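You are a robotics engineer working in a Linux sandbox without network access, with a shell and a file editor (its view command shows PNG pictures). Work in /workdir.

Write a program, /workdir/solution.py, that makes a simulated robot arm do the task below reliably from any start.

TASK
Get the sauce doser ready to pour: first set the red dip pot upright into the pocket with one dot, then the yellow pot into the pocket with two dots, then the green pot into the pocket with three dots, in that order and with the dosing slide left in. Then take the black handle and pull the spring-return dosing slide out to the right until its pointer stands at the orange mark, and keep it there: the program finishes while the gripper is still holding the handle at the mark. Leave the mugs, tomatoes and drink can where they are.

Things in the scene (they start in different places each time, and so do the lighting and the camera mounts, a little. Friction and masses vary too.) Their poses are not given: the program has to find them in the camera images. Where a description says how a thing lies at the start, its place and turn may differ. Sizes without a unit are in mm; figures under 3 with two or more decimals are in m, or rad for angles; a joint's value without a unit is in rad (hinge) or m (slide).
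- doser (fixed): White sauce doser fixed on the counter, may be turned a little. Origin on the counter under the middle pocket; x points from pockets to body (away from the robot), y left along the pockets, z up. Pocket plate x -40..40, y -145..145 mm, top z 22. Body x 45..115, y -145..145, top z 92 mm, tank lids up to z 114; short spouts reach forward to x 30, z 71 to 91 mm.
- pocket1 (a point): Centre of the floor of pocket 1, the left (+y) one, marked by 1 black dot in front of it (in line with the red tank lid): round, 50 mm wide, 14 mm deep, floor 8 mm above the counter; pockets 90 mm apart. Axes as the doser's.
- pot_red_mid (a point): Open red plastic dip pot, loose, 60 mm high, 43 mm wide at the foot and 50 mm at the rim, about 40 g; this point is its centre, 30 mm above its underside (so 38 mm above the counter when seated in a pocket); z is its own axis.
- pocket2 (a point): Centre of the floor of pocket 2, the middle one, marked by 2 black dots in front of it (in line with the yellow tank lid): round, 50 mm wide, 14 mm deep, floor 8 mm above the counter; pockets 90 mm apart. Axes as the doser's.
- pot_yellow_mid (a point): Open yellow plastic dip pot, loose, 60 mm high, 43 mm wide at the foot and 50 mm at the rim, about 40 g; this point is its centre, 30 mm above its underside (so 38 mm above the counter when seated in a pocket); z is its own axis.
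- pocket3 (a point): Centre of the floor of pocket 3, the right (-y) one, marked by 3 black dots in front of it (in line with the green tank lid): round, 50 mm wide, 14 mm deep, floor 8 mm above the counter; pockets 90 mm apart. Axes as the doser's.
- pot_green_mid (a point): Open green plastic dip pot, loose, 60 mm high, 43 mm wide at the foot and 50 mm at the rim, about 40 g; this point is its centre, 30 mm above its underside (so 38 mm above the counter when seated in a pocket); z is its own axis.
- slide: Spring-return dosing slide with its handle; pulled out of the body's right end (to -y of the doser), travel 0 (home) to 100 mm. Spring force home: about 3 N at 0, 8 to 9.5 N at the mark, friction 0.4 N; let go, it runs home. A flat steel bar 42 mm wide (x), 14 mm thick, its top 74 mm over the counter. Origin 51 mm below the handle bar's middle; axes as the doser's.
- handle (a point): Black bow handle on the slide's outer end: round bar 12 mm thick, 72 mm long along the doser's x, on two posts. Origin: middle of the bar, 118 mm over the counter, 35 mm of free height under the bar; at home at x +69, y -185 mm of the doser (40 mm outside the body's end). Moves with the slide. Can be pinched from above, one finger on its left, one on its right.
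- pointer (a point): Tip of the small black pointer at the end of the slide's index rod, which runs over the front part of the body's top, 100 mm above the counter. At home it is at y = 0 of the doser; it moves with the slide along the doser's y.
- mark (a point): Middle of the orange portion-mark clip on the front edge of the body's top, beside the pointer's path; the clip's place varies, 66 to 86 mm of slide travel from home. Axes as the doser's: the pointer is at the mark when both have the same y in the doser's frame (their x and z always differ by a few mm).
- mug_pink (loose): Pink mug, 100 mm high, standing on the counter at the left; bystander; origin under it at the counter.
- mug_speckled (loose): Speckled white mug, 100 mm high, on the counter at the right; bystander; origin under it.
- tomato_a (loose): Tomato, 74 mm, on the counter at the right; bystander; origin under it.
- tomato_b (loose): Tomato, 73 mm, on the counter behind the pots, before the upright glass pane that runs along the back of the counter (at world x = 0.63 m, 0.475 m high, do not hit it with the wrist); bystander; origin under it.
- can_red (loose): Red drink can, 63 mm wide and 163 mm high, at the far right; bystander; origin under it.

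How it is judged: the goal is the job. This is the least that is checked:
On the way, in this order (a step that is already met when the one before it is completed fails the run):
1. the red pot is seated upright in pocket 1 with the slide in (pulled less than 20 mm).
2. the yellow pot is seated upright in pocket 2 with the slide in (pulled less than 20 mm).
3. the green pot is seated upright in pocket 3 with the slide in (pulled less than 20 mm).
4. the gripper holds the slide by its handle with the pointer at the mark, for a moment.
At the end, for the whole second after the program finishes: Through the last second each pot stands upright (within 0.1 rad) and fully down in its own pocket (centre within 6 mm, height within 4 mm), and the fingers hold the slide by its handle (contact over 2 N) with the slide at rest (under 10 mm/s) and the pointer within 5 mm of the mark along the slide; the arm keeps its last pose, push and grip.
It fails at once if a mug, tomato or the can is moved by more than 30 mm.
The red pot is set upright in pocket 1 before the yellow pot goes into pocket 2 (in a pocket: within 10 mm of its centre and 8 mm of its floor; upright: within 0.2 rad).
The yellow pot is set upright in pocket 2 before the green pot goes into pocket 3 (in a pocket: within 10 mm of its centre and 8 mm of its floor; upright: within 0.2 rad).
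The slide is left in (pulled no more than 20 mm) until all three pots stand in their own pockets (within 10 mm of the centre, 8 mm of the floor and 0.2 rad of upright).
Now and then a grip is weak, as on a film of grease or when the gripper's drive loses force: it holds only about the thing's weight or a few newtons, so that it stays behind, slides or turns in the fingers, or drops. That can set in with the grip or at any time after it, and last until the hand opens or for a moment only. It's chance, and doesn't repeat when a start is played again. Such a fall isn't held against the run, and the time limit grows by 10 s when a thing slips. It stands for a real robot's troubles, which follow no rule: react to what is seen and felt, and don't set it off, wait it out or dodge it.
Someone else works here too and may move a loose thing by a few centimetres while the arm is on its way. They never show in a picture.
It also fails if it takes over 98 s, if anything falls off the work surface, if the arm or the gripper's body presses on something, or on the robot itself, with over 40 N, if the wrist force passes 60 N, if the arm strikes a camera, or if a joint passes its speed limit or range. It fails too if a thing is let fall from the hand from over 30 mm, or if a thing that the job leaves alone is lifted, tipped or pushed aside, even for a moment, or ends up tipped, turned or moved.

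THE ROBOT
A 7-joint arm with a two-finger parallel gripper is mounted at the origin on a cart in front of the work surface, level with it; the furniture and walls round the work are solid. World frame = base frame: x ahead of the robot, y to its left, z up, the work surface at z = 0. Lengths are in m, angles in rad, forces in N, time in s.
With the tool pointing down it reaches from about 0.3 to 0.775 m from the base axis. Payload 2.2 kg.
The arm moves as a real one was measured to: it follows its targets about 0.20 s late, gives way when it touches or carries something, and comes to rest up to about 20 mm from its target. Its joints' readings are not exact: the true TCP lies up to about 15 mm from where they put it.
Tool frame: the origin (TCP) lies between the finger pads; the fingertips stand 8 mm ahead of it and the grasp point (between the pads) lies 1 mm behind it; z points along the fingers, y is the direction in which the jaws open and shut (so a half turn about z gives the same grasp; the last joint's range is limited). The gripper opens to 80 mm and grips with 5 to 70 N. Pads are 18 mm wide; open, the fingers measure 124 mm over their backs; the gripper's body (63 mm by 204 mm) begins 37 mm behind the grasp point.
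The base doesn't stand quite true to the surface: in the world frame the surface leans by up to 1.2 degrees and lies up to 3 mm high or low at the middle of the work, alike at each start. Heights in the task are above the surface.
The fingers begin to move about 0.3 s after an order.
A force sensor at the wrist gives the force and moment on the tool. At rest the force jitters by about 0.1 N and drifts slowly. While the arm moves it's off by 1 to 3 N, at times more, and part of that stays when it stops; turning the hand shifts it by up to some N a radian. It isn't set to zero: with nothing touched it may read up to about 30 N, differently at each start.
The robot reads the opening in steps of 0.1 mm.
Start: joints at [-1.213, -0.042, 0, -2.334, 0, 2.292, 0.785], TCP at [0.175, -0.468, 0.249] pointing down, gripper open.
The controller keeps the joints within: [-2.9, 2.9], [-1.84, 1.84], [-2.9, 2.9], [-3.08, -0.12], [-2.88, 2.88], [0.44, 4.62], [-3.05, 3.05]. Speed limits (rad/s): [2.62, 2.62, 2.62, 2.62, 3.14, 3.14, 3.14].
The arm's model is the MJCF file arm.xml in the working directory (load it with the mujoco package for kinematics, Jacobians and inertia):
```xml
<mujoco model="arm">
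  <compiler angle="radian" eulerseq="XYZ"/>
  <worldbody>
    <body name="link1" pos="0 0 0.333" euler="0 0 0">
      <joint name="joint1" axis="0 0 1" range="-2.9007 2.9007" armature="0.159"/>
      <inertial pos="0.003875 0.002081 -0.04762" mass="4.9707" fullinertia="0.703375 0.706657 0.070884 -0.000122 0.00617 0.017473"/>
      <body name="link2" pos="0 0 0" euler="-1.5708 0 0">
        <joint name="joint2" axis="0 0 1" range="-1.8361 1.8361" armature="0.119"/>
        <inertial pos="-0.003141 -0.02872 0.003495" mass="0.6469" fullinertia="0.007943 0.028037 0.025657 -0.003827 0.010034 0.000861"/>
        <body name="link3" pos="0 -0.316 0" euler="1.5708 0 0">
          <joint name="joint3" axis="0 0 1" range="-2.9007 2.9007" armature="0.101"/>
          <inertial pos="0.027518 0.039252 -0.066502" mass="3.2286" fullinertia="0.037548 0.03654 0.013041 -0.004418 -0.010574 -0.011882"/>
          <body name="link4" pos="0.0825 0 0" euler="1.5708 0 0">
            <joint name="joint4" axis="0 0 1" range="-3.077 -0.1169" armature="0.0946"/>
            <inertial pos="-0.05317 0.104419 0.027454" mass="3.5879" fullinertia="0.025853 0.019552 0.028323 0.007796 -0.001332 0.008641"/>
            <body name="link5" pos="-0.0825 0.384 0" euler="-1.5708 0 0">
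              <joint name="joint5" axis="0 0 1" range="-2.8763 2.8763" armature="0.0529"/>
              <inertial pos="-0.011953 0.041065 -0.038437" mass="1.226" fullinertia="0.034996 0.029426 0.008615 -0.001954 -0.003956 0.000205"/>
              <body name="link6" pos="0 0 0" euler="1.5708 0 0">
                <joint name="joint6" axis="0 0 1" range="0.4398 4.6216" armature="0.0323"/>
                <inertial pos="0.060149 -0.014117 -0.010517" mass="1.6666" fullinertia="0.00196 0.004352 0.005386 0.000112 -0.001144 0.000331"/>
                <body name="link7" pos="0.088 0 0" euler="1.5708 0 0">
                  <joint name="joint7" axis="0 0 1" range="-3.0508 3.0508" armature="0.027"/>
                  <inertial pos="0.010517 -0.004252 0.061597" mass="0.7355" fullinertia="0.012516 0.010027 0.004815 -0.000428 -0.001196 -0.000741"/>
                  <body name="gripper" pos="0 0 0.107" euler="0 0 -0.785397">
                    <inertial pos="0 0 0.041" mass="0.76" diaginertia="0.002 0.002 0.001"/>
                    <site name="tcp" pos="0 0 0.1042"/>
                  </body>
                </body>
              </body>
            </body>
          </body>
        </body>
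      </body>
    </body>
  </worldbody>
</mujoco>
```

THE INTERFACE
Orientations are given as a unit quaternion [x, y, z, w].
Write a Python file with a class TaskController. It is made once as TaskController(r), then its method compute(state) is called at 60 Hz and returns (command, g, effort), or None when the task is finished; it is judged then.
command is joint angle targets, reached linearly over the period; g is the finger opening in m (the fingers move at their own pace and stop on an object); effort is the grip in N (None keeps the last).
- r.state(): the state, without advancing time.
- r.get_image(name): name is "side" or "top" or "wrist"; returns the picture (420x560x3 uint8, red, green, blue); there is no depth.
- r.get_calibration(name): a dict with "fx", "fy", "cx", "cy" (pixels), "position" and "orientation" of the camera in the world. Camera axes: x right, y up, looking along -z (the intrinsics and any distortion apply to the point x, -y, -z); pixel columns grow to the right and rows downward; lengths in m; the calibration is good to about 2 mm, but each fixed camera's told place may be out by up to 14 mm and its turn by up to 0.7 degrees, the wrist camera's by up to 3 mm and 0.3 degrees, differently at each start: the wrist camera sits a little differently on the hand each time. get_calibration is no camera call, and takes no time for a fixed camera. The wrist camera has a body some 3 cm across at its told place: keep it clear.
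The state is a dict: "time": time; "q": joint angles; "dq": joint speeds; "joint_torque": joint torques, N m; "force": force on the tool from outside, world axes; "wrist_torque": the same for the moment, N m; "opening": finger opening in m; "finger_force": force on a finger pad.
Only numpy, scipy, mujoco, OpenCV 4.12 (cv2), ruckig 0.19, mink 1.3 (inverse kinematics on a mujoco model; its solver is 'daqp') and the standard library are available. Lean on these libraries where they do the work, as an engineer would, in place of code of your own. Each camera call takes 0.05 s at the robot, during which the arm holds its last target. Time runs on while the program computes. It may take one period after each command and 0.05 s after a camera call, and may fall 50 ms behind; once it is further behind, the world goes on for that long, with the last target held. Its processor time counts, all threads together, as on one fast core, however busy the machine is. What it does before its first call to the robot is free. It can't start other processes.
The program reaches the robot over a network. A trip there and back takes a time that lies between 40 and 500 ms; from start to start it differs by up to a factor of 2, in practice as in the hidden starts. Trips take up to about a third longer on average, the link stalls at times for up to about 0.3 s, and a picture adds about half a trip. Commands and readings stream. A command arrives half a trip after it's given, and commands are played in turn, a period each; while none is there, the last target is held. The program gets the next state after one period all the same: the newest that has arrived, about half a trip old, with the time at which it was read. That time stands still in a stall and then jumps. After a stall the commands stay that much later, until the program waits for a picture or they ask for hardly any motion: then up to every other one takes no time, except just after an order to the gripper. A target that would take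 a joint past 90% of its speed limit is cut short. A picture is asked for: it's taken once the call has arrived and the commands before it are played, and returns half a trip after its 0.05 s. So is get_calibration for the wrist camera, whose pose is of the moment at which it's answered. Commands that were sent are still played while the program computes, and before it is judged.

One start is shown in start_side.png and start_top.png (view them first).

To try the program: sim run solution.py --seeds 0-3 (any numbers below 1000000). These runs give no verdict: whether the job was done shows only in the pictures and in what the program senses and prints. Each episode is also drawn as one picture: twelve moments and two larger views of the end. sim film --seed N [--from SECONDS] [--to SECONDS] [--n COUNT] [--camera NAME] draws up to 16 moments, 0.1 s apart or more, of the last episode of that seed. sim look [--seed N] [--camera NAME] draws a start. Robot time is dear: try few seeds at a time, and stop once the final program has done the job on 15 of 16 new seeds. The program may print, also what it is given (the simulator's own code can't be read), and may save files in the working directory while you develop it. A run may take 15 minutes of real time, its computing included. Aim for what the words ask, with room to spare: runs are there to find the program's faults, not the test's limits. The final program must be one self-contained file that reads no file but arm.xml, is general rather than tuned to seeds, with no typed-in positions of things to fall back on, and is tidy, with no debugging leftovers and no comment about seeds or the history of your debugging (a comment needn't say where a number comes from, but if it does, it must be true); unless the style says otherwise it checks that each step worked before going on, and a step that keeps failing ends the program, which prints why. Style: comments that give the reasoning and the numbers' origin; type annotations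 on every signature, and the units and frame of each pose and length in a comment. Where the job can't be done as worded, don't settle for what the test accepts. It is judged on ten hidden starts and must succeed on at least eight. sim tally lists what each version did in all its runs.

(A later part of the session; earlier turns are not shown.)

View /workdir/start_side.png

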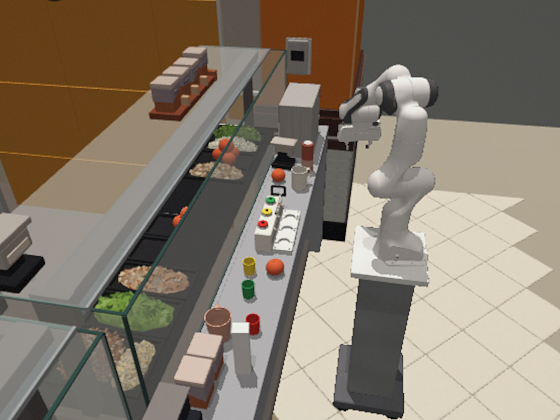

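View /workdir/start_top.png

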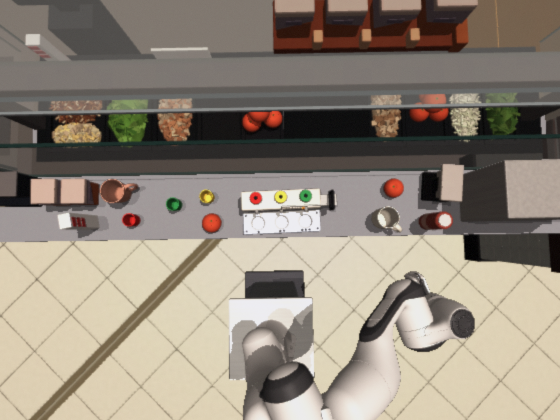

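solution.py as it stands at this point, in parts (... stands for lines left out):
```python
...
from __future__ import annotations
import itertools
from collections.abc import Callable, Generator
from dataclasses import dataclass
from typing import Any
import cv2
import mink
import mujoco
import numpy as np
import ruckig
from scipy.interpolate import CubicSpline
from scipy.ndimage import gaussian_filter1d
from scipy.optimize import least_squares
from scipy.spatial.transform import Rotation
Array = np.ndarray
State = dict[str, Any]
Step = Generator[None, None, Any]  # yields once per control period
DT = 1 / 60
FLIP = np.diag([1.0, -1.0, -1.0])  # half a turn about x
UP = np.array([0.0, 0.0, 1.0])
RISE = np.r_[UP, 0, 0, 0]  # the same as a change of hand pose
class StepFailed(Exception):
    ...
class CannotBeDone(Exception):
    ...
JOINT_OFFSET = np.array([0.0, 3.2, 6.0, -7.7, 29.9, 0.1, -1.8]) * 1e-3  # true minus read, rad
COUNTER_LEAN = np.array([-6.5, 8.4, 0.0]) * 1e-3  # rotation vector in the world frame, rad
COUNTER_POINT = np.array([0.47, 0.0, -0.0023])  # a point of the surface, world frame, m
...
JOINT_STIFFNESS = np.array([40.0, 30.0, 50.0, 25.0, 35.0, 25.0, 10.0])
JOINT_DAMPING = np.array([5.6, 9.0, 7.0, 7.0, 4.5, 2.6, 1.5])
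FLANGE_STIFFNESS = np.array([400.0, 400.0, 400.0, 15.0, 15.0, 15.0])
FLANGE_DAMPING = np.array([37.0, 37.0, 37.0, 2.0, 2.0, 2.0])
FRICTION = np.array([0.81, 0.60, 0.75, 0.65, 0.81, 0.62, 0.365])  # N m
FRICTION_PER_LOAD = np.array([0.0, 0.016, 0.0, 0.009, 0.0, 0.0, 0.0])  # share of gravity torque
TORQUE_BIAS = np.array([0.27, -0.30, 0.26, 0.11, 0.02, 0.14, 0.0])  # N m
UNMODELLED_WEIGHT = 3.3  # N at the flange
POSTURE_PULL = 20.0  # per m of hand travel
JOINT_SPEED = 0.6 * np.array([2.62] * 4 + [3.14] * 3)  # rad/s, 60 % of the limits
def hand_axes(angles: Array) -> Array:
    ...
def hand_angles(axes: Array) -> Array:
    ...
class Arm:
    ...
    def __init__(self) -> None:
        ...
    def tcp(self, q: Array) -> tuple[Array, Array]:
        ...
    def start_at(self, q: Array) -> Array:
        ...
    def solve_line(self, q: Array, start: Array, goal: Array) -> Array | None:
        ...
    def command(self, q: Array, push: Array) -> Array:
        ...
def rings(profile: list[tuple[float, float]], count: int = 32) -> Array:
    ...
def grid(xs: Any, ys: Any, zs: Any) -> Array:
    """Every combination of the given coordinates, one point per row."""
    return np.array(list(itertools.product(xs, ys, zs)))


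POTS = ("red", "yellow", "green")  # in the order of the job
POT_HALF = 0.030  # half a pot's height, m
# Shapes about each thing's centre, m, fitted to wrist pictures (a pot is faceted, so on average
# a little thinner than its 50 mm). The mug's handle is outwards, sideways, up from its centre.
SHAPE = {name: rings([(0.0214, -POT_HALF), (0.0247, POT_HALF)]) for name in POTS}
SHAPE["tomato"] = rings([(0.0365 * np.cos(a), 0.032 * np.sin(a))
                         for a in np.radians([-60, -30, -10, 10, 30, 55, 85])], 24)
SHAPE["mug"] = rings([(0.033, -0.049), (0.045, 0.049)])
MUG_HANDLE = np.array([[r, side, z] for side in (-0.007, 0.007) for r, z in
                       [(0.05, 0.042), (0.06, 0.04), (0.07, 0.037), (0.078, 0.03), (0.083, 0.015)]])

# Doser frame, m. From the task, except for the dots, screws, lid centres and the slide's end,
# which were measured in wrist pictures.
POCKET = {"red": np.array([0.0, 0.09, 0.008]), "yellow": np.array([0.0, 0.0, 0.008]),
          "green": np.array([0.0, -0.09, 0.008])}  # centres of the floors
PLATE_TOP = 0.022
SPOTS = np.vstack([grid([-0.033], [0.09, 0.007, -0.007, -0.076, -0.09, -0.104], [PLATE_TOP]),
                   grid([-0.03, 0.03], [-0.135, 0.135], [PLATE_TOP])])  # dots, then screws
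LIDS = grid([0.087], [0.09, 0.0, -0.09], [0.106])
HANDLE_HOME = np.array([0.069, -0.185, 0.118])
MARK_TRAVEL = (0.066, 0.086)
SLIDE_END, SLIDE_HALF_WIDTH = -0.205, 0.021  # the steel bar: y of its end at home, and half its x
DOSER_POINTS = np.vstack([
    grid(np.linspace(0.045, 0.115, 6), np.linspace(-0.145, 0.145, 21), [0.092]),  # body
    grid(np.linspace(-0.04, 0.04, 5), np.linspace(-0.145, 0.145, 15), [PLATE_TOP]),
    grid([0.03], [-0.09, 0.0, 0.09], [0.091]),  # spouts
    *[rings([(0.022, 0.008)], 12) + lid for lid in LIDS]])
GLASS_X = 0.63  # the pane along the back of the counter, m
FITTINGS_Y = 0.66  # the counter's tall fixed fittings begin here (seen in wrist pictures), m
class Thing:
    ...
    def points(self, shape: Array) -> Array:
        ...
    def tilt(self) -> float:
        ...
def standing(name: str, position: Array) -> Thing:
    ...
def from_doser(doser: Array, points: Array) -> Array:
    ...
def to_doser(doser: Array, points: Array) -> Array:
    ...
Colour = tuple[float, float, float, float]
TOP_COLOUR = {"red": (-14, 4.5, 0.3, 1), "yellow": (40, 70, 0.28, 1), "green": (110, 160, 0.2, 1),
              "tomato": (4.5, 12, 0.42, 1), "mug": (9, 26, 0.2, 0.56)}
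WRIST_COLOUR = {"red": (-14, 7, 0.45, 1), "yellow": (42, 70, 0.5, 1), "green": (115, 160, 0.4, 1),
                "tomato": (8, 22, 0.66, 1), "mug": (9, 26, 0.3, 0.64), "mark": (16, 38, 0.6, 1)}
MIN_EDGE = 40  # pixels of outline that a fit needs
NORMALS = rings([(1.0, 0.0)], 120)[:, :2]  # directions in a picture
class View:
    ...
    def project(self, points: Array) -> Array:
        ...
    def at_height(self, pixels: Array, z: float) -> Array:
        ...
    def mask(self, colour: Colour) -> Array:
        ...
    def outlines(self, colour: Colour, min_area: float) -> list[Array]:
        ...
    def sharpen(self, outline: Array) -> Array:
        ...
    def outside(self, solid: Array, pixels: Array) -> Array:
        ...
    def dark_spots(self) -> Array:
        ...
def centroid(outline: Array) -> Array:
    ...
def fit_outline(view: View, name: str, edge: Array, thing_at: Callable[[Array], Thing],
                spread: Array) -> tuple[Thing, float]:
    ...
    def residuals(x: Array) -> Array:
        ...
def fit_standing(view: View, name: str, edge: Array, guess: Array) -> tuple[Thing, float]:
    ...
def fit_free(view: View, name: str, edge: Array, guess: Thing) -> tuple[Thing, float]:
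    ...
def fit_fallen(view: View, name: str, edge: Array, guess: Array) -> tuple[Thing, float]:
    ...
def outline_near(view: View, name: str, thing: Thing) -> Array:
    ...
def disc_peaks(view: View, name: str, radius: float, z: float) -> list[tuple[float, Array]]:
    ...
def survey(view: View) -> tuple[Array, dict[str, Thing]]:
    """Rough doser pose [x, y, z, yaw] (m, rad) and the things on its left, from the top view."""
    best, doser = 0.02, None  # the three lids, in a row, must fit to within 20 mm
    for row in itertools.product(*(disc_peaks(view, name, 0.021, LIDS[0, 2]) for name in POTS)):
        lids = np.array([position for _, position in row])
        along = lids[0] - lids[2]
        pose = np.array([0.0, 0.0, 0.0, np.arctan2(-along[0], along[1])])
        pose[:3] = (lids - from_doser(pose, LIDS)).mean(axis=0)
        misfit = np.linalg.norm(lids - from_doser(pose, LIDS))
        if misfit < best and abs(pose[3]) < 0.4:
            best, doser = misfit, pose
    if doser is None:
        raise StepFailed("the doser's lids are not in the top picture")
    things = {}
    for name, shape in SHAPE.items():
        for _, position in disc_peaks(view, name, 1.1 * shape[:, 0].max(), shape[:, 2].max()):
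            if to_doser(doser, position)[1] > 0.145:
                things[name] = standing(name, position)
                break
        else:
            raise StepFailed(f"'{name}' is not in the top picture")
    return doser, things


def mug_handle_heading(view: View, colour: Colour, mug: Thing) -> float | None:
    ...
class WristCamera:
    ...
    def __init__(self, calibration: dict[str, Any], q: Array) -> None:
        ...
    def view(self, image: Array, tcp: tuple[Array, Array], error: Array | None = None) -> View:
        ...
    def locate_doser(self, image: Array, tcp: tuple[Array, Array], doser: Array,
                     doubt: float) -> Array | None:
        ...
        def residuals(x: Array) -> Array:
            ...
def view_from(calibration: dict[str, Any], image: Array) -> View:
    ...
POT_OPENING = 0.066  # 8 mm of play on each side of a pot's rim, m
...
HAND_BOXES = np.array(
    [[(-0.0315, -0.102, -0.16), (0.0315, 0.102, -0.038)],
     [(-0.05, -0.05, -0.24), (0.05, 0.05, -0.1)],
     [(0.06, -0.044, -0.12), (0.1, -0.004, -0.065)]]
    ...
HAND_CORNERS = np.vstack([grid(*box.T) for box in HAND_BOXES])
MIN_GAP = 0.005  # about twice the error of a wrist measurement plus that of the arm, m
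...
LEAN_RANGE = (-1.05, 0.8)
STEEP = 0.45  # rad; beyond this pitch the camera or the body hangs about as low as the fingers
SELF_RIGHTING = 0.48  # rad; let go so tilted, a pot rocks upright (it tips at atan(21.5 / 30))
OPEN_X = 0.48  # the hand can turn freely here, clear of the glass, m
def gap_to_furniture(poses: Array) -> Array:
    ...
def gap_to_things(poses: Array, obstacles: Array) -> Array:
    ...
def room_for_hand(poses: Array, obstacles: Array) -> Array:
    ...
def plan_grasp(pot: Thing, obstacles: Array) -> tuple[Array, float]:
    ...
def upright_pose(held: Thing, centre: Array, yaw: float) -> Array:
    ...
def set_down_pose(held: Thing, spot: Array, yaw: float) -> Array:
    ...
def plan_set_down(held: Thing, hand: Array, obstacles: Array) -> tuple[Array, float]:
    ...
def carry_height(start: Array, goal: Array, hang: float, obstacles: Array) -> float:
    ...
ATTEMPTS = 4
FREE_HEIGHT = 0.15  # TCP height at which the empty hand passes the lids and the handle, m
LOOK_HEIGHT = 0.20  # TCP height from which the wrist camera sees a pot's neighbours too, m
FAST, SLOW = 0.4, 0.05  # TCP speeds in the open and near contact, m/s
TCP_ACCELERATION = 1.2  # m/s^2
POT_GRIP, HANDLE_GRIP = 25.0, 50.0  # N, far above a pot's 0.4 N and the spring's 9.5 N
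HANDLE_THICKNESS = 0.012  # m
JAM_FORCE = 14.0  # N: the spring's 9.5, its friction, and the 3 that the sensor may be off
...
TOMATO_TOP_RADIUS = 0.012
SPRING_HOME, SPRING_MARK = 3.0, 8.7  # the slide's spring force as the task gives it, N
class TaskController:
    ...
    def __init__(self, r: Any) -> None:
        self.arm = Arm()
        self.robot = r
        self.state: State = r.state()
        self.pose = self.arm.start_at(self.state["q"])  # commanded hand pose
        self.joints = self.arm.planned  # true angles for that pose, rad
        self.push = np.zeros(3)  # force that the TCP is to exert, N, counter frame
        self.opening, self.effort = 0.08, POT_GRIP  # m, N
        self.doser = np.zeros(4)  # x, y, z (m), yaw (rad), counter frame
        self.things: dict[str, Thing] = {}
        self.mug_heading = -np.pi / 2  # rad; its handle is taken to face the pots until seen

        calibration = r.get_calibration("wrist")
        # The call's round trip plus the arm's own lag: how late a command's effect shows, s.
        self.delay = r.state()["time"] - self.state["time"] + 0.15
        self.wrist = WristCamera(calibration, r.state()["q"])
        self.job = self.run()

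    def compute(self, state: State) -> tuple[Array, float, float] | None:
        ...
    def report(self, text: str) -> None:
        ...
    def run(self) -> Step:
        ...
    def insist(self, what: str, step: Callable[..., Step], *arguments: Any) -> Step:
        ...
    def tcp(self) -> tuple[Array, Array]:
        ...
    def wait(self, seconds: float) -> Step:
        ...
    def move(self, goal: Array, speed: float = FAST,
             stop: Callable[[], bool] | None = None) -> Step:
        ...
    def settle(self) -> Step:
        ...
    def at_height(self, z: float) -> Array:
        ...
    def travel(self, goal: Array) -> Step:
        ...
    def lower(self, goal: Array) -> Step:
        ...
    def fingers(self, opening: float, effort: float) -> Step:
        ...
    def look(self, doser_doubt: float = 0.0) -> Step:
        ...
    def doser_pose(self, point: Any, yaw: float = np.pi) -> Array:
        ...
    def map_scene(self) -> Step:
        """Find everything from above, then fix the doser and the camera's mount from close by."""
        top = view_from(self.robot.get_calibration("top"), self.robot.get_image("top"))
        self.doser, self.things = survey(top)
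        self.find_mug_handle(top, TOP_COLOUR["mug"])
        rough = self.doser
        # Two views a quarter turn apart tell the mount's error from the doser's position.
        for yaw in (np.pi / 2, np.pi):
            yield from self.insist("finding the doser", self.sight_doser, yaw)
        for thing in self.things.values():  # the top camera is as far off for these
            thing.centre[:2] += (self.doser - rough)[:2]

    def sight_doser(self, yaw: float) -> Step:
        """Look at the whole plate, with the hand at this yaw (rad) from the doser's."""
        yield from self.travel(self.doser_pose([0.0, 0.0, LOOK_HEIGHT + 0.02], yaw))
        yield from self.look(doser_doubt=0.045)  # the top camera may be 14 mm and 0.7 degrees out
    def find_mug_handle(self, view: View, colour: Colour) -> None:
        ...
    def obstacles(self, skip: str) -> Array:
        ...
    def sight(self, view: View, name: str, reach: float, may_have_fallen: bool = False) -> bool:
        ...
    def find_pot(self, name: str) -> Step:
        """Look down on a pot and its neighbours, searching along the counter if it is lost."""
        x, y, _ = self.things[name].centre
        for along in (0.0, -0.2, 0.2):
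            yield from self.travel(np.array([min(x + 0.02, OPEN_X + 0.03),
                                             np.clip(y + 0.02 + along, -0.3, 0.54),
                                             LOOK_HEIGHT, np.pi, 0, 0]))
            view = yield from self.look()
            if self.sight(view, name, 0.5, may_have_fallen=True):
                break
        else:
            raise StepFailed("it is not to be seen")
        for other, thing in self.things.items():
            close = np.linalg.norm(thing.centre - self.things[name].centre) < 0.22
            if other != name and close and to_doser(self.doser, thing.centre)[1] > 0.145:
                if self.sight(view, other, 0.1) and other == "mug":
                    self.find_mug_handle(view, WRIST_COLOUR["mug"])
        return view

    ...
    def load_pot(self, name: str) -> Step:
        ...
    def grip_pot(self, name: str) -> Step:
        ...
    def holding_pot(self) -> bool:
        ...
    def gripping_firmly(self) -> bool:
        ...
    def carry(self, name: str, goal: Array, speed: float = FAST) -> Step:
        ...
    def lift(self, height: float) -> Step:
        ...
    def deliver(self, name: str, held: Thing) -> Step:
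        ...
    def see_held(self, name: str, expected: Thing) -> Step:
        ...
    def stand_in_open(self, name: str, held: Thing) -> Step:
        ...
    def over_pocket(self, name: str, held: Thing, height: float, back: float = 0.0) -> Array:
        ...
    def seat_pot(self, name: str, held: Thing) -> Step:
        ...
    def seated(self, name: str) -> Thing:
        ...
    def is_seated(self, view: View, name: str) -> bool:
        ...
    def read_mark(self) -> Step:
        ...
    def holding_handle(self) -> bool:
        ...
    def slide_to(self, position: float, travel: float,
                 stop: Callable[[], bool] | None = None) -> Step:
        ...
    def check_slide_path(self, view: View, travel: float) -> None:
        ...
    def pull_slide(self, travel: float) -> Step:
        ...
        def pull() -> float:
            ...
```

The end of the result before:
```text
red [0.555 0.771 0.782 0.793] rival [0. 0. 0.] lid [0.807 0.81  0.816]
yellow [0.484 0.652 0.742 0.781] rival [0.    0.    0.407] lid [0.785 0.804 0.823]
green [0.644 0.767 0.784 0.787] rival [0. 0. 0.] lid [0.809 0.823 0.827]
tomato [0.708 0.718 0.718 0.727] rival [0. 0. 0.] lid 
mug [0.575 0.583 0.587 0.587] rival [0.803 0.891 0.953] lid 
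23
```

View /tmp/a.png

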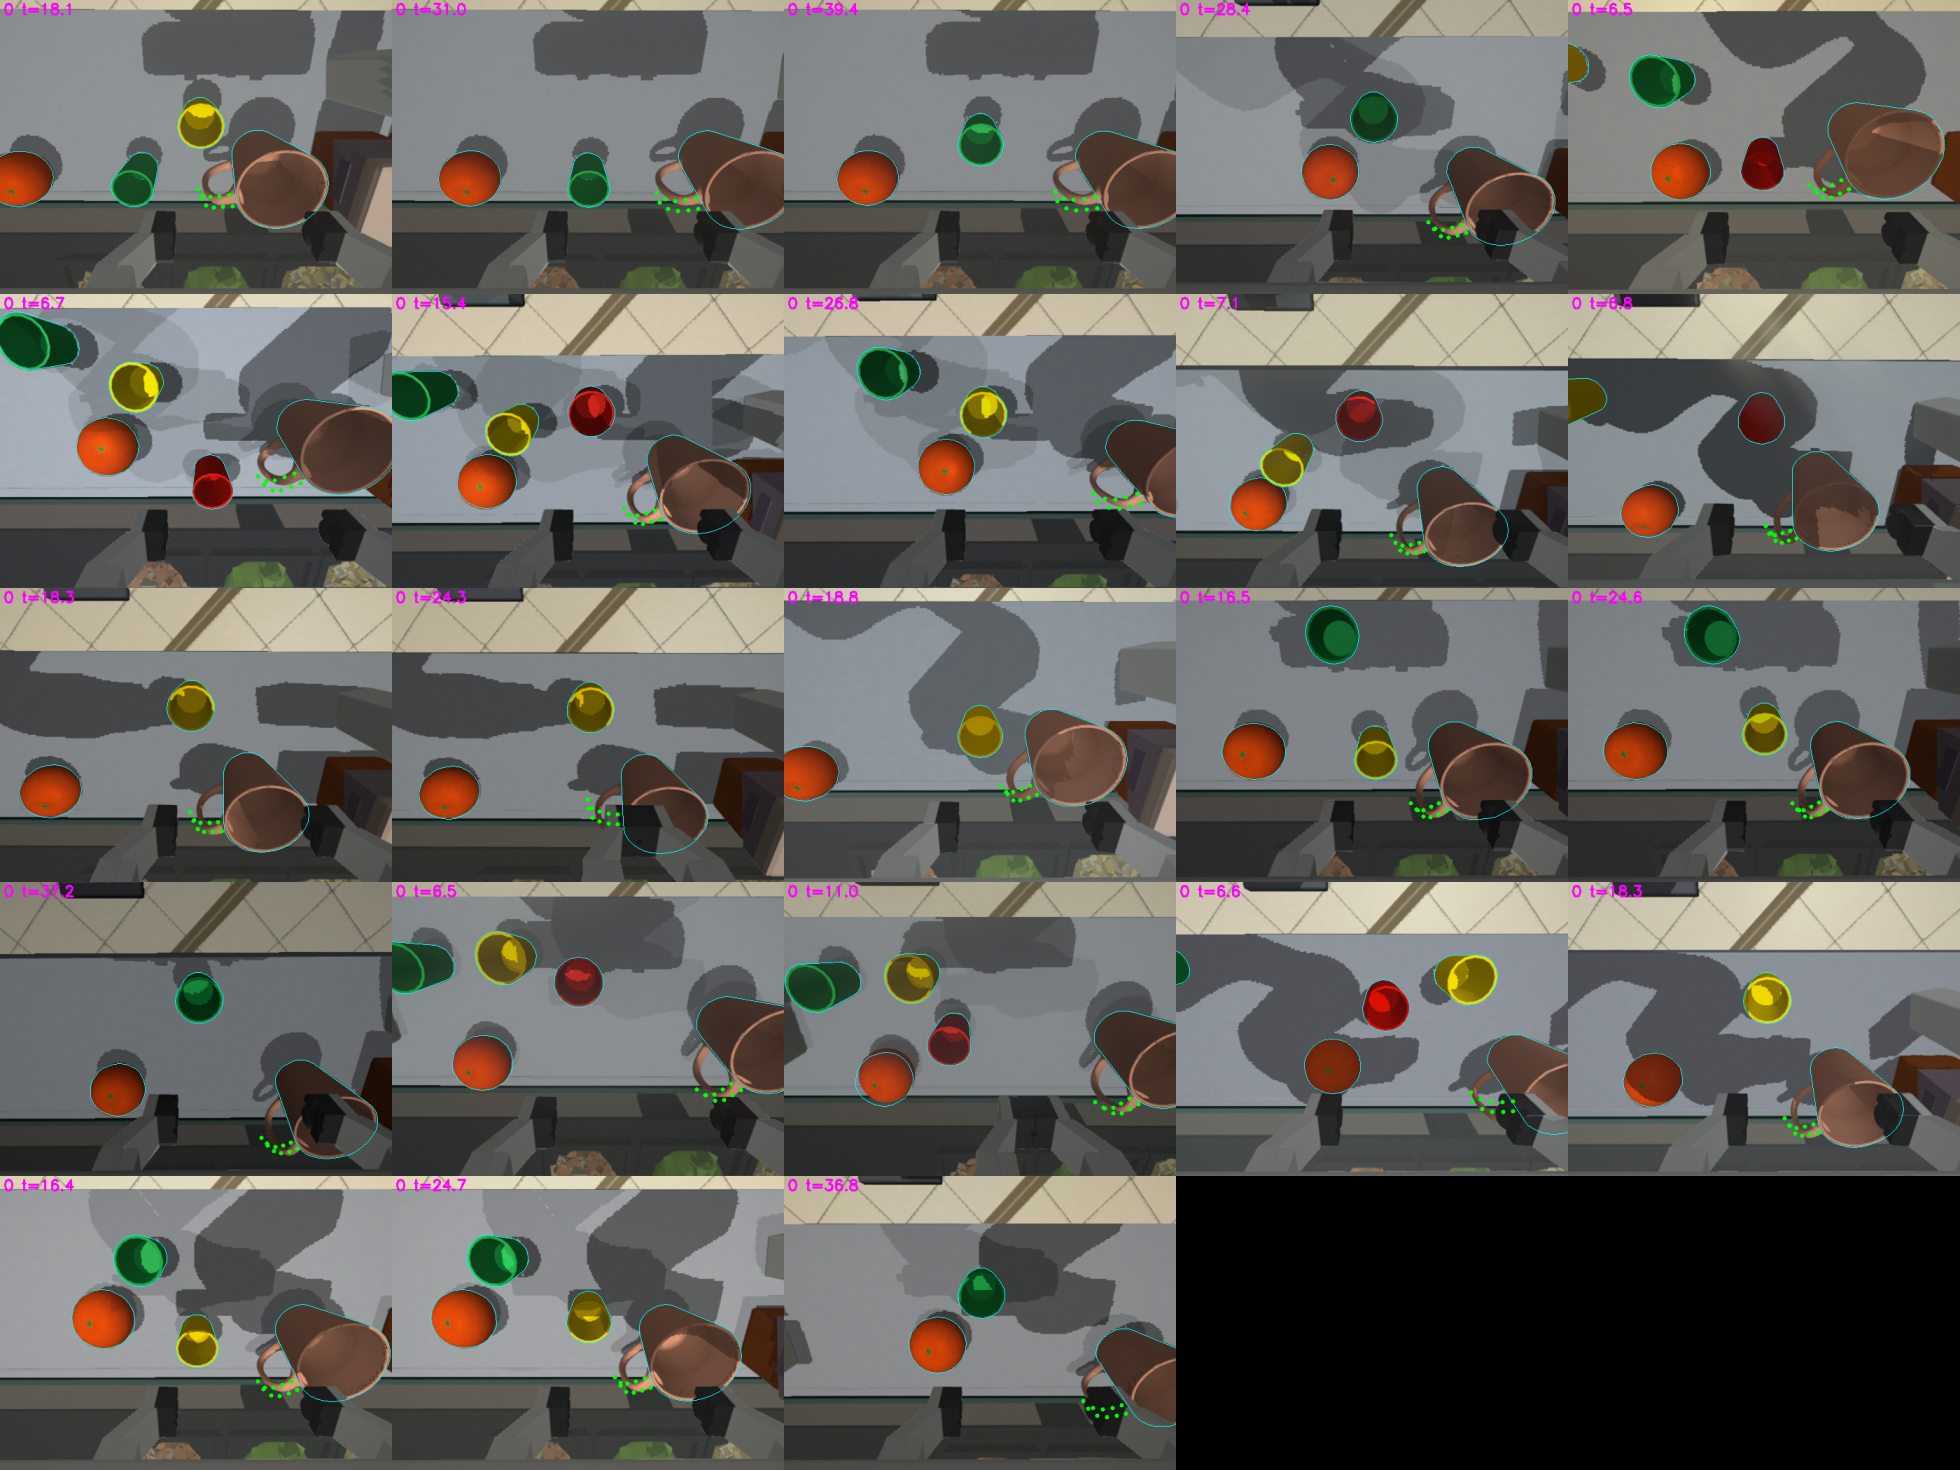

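```bash
cd /workdir; python - <<'E'
s=open('solution.py').read()
s=s.replace('''    things = {}
    for name, shape in SHAPE.items():
        for _, position in disc_peaks(view, name, 1.1 * shape[:, 0].max(), shape[:, 2].max()):
            if to_doser(doser, position)[1] > 0.145:
                things[name] = standing(name, position)
                break
        else:
            raise StepFailed(f"'{name}' is not in the top picture")
''','''    things: dict[str, Thing] = {}
    for name, shape in SHAPE.items():
        # Seen at a slant, a thing looks about a tenth wider than it is.
        for _, position in disc_peaks(view, name, 1.1 * shape[:, 0].max(), shape[:, 2].max()):
            # In glare a tomato has the mug's colour, so no place is given out twice.
            taken = any(np.linalg.norm(position - t.centre) < 0.04 for t in things.values())
            if to_doser(doser, position)[1] > DOSER_LEFT and not taken:
                things[name] = standing(name, position)
                break
''')
s=s.replace("PLATE_TOP = 0.022\n","PLATE_TOP, DOSER_LEFT = 0.022, 0.145\n").replace("thing.centre)[1] > 0.145","thing.centre)[1] > DOSER_LEFT")
s=s.replace('''        self.find_mug_handle(top, TOP_COLOUR["mug"])
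        rough''','''        if "mug" in self.things:
            self.find_mug_handle(top, TOP_COLOUR["mug"])
        rough''')
s=s.replace('''            thing.centre[:2] += (self.doser - rough)[:2]
''','''            thing.centre[:2] += (self.doser - rough)[:2]
        for name in [name for name in SHAPE if name not in self.things]:
            # The top camera has missed it, so search the counter left of the doser.
            self.things[name] = standing(name, self.doser[:3] + [0, DOSER_LEFT + 0.25, 0])
            yield from self.insist(f"finding '{name}'", self.find, name)
''')
s=s.replace("find_pot(","find(").replace('"""Look down on a pot and its neighbours, searching along the counter if it is lost."""','"""Look down on a thing and its neighbours, searching along the counter if it is lost;\n        returns the view."""').replace("self.sight(view, name, 0.5, may_have_fallen=True)","self.sight(view, name, 0.5, may_have_fallen=name in POTS)")
open('solution.py','w').write(s)
E
sed -i 's/find_pot/find/g' dev/topple.py; awk 'length>100{print FILENAME": "FNR": "length}' solution.py; sed -n '1,135p;395,470p' solution.py; sed -n '560,700p' solution.py | head -0; wc -l solution.py
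```

```text
solution.py: 513: 101
solution.py: 1022: 101
solution.py: 1101: 103
"""Load the sauce doser with three pots, then hold its dosing slide at the mark.

The top camera gives a rough map. The wrist camera measures everything that is touched,
just before it is touched, and checks each step afterwards.

Units are m, rad, N and s unless a comment says otherwise. Frames:
  counter  the world frame, levelled so that the counter's surface is z = 0 (the default)
  doser    origin under the middle pocket, x towards the body, y left, z up
  tool     origin at the TCP, z along the fingers, y along the jaws, the camera on the +x side
A hand "pose" is [x, y, z, yaw, pitch, roll]: the TCP in the counter frame, and ZYX Euler angles
away from pointing straight down. At a yaw of pi the camera is on the robot's side of the hand,
and a positive pitch leans the hand towards the camera.
"""
from __future__ import annotations

import itertools
from collections.abc import Callable, Generator
from dataclasses import dataclass
from typing import Any

import cv2
import mink
import mujoco
import numpy as np
import ruckig
from scipy.interpolate import CubicSpline
from scipy.ndimage import gaussian_filter1d
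from scipy.optimize import least_squares
from scipy.spatial.transform import Rotation

Array = np.ndarray
State = dict[str, Any]
Step = Generator[None, None, Any]  # yields once per control period

DT = 1 / 60
FLIP = np.diag([1.0, -1.0, -1.0])  # half a turn about x
UP = np.array([0.0, 0.0, 1.0])
RISE = np.r_[UP, 0, 0, 0]  # the same as a change of hand pose


class StepFailed(Exception):
    """A check showed that a step did not work."""


class CannotBeDone(Exception):
    """Going on would disturb something that must be left alone, so no retry is made."""


# ------------------------------------------------------------------------------ the arm

# Fitted to wrist pictures of the doser from many arm poses; alike in every start measured.
JOINT_OFFSET = np.array([0.0, 3.2, 6.0, -7.7, 29.9, 0.1, -1.8]) * 1e-3  # true minus read, rad
COUNTER_LEAN = np.array([-6.5, 8.4, 0.0]) * 1e-3  # rotation vector in the world frame, rad
COUNTER_POINT = np.array([0.47, 0.0, -0.0023])  # a point of the surface, world frame, m

# The drives act as springs and dampers in the joints and at the flange. These values were
# fitted to joint torques logged in free motion (SI units; damping of joints 3, 5 estimated).
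JOINT_STIFFNESS = np.array([40.0, 30.0, 50.0, 25.0, 35.0, 25.0, 10.0])
JOINT_DAMPING = np.array([5.6, 9.0, 7.0, 7.0, 4.5, 2.6, 1.5])
FLANGE_STIFFNESS = np.array([400.0, 400.0, 400.0, 15.0, 15.0, 15.0])
FLANGE_DAMPING = np.array([37.0, 37.0, 37.0, 2.0, 2.0, 2.0])
FRICTION = np.array([0.81, 0.60, 0.75, 0.65, 0.81, 0.62, 0.365])  # N m
FRICTION_PER_LOAD = np.array([0.0, 0.016, 0.0, 0.009, 0.0, 0.0, 0.0])  # share of gravity torque
TORQUE_BIAS = np.array([0.27, -0.30, 0.26, 0.11, 0.02, 0.14, 0.0])  # N m
UNMODELLED_WEIGHT = 3.3  # N at the flange
POSTURE_PULL = 20.0  # per m of hand travel
JOINT_SPEED = 0.6 * np.array([2.62] * 4 + [3.14] * 3)  # rad/s, 60 % of the limits


def hand_axes(angles: Array) -> Array:
    """Tool axes in the counter frame for [yaw, pitch, roll] (rad); takes stacks too."""
    return Rotation.from_euler("ZYX", angles).as_matrix() @ FLIP


def hand_angles(axes: Array) -> Array:
    """[yaw, pitch, roll] (rad) of tool axes, yaw in the range that joint 7 can turn through."""
    angles = Rotation.from_matrix(axes @ FLIP).as_euler("ZYX")
    angles[0] = (angles[0] + np.pi / 2) % (2 * np.pi) - np.pi / 2
    return angles


class Arm:
    """Kinematics in the counter frame, and the joint targets that make the soft arm track."""

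    def __init__(self) -> None:
        self.model = mujoco.MjModel.from_xml_path("arm.xml")
        level = Rotation.from_rotvec(-COUNTER_LEAN)
        base = self.model.body("link1")
        base.pos = level.apply(base.pos - COUNTER_POINT) + COUNTER_POINT * [1, 1, 0]
        base.quat = np.roll(level.as_quat(), 1)
        self.data = mujoco.MjData(self.model)
        self.solver = mink.Configuration(self.model)
        self.tcp_task = mink.FrameTask("tcp", "site", position_cost=1.0, orientation_cost=0.3)
        self.posture_task = mink.PostureTask(self.model, cost=[0, 0, 1e-3, 0, 1.5e-3, 0, 3e-3])
        self.limits = [mink.ConfigurationLimit(self.model, min_distance_from_limits=0.08)]
        self.planned = np.zeros(7)  # true joint angles last commanded, rad
        self.velocity = np.zeros(7)  # planned, rad/s
        self.direction = np.zeros(7)  # the way each joint last moved, -1..1

    def tcp(self, q: Array) -> tuple[Array, Array]:
        """TCP position (m) and tool axes in the counter frame for joint readings q (rad)."""
        self.data.qpos[:] = q + JOINT_OFFSET
        mujoco.mj_kinematics(self.model, self.data)
        return self.data.site_xpos[0].copy(), self.data.site_xmat[0].reshape(3, 3).copy()

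    def start_at(self, q: Array) -> Array:
        """Start planning from joint readings q (rad); returns the hand's pose."""
        self.planned = q + JOINT_OFFSET
        position, axes = self.tcp(q)
        return np.r_[position, hand_angles(axes)]

    def solve_line(self, q: Array, start: Array, goal: Array) -> Array | None:
        """True joint angles (rad) at even steps along the straight line between two hand poses,
        beginning at q; None if the arm cannot follow it.

        Close to the base, pointing down, joints 1, 3, 5 and 7 are all nearly vertical and the
        arm is close to singular. So each step moves the joints as little as it can, and only
        a gentle pull keeps joints 3 and 5 near zero and joint 7 away from its ends.
        """
        length = np.linalg.norm((goal - start) * [1, 1, 1, 0.2, 0.3, 0.3])  # m, turns included
        count = int(length / 0.015) + 3
        path = [q]
        self.solver.update(q)
        for pose in np.linspace(start, goal, count + 1)[1:]:
            self.tcp_task.set_target(mink.SE3.from_rotation_and_translation(
                mink.SO3.from_matrix(hand_axes(pose[3:])), pose[:3]))
            self.posture_task.set_target(np.r_[np.zeros(6), np.clip(path[-1][6], -2.4, 2.4)])
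            self.posture_task.gain = POSTURE_PULL * length / count
            for tasks in ([self.tcp_task, self.posture_task], [self.tcp_task]):
                self.solver.integrate_inplace(mink.solve_ik(
                    self.solver, tasks, 1.0, "daqp", damping=2e-6, limits=self.limits), 1.0)
            if np.abs(self.tcp_task.compute_error(self.solver)).max() > 0.002:
                return None
            path.append(self.solver.q)
        return np.array(path)
def survey(view: View) -> tuple[Array, dict[str, Thing]]:
    """Rough doser pose [x, y, z, yaw] (m, rad) and the things on its left, from the top view."""
    best, doser = 0.02, None  # the three lids, in a row, must fit to within 20 mm
    for row in itertools.product(*(disc_peaks(view, name, 0.021, LIDS[0, 2]) for name in POTS)):
        lids = np.array([position for _, position in row])
        along = lids[0] - lids[2]
        pose = np.array([0.0, 0.0, 0.0, np.arctan2(-along[0], along[1])])
        pose[:3] = (lids - from_doser(pose, LIDS)).mean(axis=0)
        misfit = np.linalg.norm(lids - from_doser(pose, LIDS))
        if misfit < best and abs(pose[3]) < 0.4:
            best, doser = misfit, pose
    if doser is None:
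        raise StepFailed("the doser's lids are not in the top picture")
    things: dict[str, Thing] = {}
    for name, shape in SHAPE.items():
        # Seen at a slant, a thing looks about a tenth wider than it is.
        for _, position in disc_peaks(view, name, 1.1 * shape[:, 0].max(), shape[:, 2].max()):
            # In glare a tomato has the mug's colour, so no place is given out twice.
            taken = any(np.linalg.norm(position - t.centre) < 0.04 for t in things.values())
            if to_doser(doser, position)[1] > DOSER_LEFT and not taken:
                things[name] = standing(name, position)
                break
    return doser, things


def mug_handle_heading(view: View, colour: Colour, mug: Thing) -> float | None:
    """Direction (rad about z) in which the mug's handle sticks out, if it shows."""
    pixels = np.argwhere(view.mask(colour))[:, ::-1].astype(float)
    arms = (view.at_height(pixels, 0.06) - mug.centre)[:, :2]
    # Only the side that faces the pots matters; brown boxes stand on the other one.
    near = (np.linalg.norm(arms, axis=1) < 0.095) & (arms[:, 1] < 0)
    pixel = np.linalg.norm(mug.centre - view.position) / view.lens[0]  # m
    arms = arms[near][view.outside(mug.points(SHAPE["mug"]), pixels[near]) > 0.008 / pixel]
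    if len(arms) * pixel ** 2 < 1e-4:
        return None
    return float(np.median(np.arctan2(arms[:, 1], arms[:, 0])))


class WristCamera:
    """Builds wrist views, and fits the doser's pose and the camera's mount to the plate's spots."""

    def __init__(self, calibration: dict[str, Any], q: Array) -> None:
        # The robot tells the camera's pose from its uncorrected joint readings q (rad).
        model = mujoco.MjModel.from_xml_path("arm.xml")
        data = mujoco.MjData(model)
        data.qpos[:] = q
        mujoco.mj_kinematics(model, data)
        position, axes = data.site_xpos[0], data.site_xmat[0].reshape(3, 3)
        told = view_from(calibration, np.zeros(0))
        self.lens = told.lens
        self.offset = axes.T @ (told.position - position)  # tool frame, m
        self.turn = axes.T @ told.axes
        self.error = np.zeros(6)  # of the mount: shift (m) and rotation vector (rad), tool frame
        self.sightings: list[tuple[tuple[Array, Array], Array, Array]] = []  # TCP, spots, pixels

    def view(self, image: Array, tcp: tuple[Array, Array], error: Array | None = None) -> View:
        """The view for a picture taken with the TCP at (position in m, axes)."""
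        error = self.error if error is None else error
        return View(image, self.lens, tcp[0] + tcp[1] @ (self.offset + error[:3]),
                    tcp[1] @ Rotation.from_rotvec(error[3:]).as_matrix() @ self.turn)

    def locate_doser(self, image: Array, tcp: tuple[Array, Array], doser: Array,
                     doubt: float) -> Array | None:
        """Better doser pose, given one good to `doubt` (m); None if too few spots show."""
        view = self.view(image, tcp)
        pixels = view.dark_spots()
        if len(pixels) == 0:
            return None
        seen = view.at_height(pixels, PLATE_TOP + doser[2])
        # Try laying each spot of the model on each one seen, and keep the best overlay.
        best, gaps = 0.0, None
        for turn in (0.0, -doubt, doubt) if doubt > 0.02 else (0.0,):
            model = from_doser(doser + [0, 0, 0, 0.7 * turn], SPOTS)
            shifts = (seen[None] - model[:, None]).reshape(-1, 3)
            for shift in shifts[np.linalg.norm(shifts, axis=1) < doubt]:
                trial = np.linalg.norm(model[:, None] + shift - seen[None], axis=2)
1142 solution.py
```

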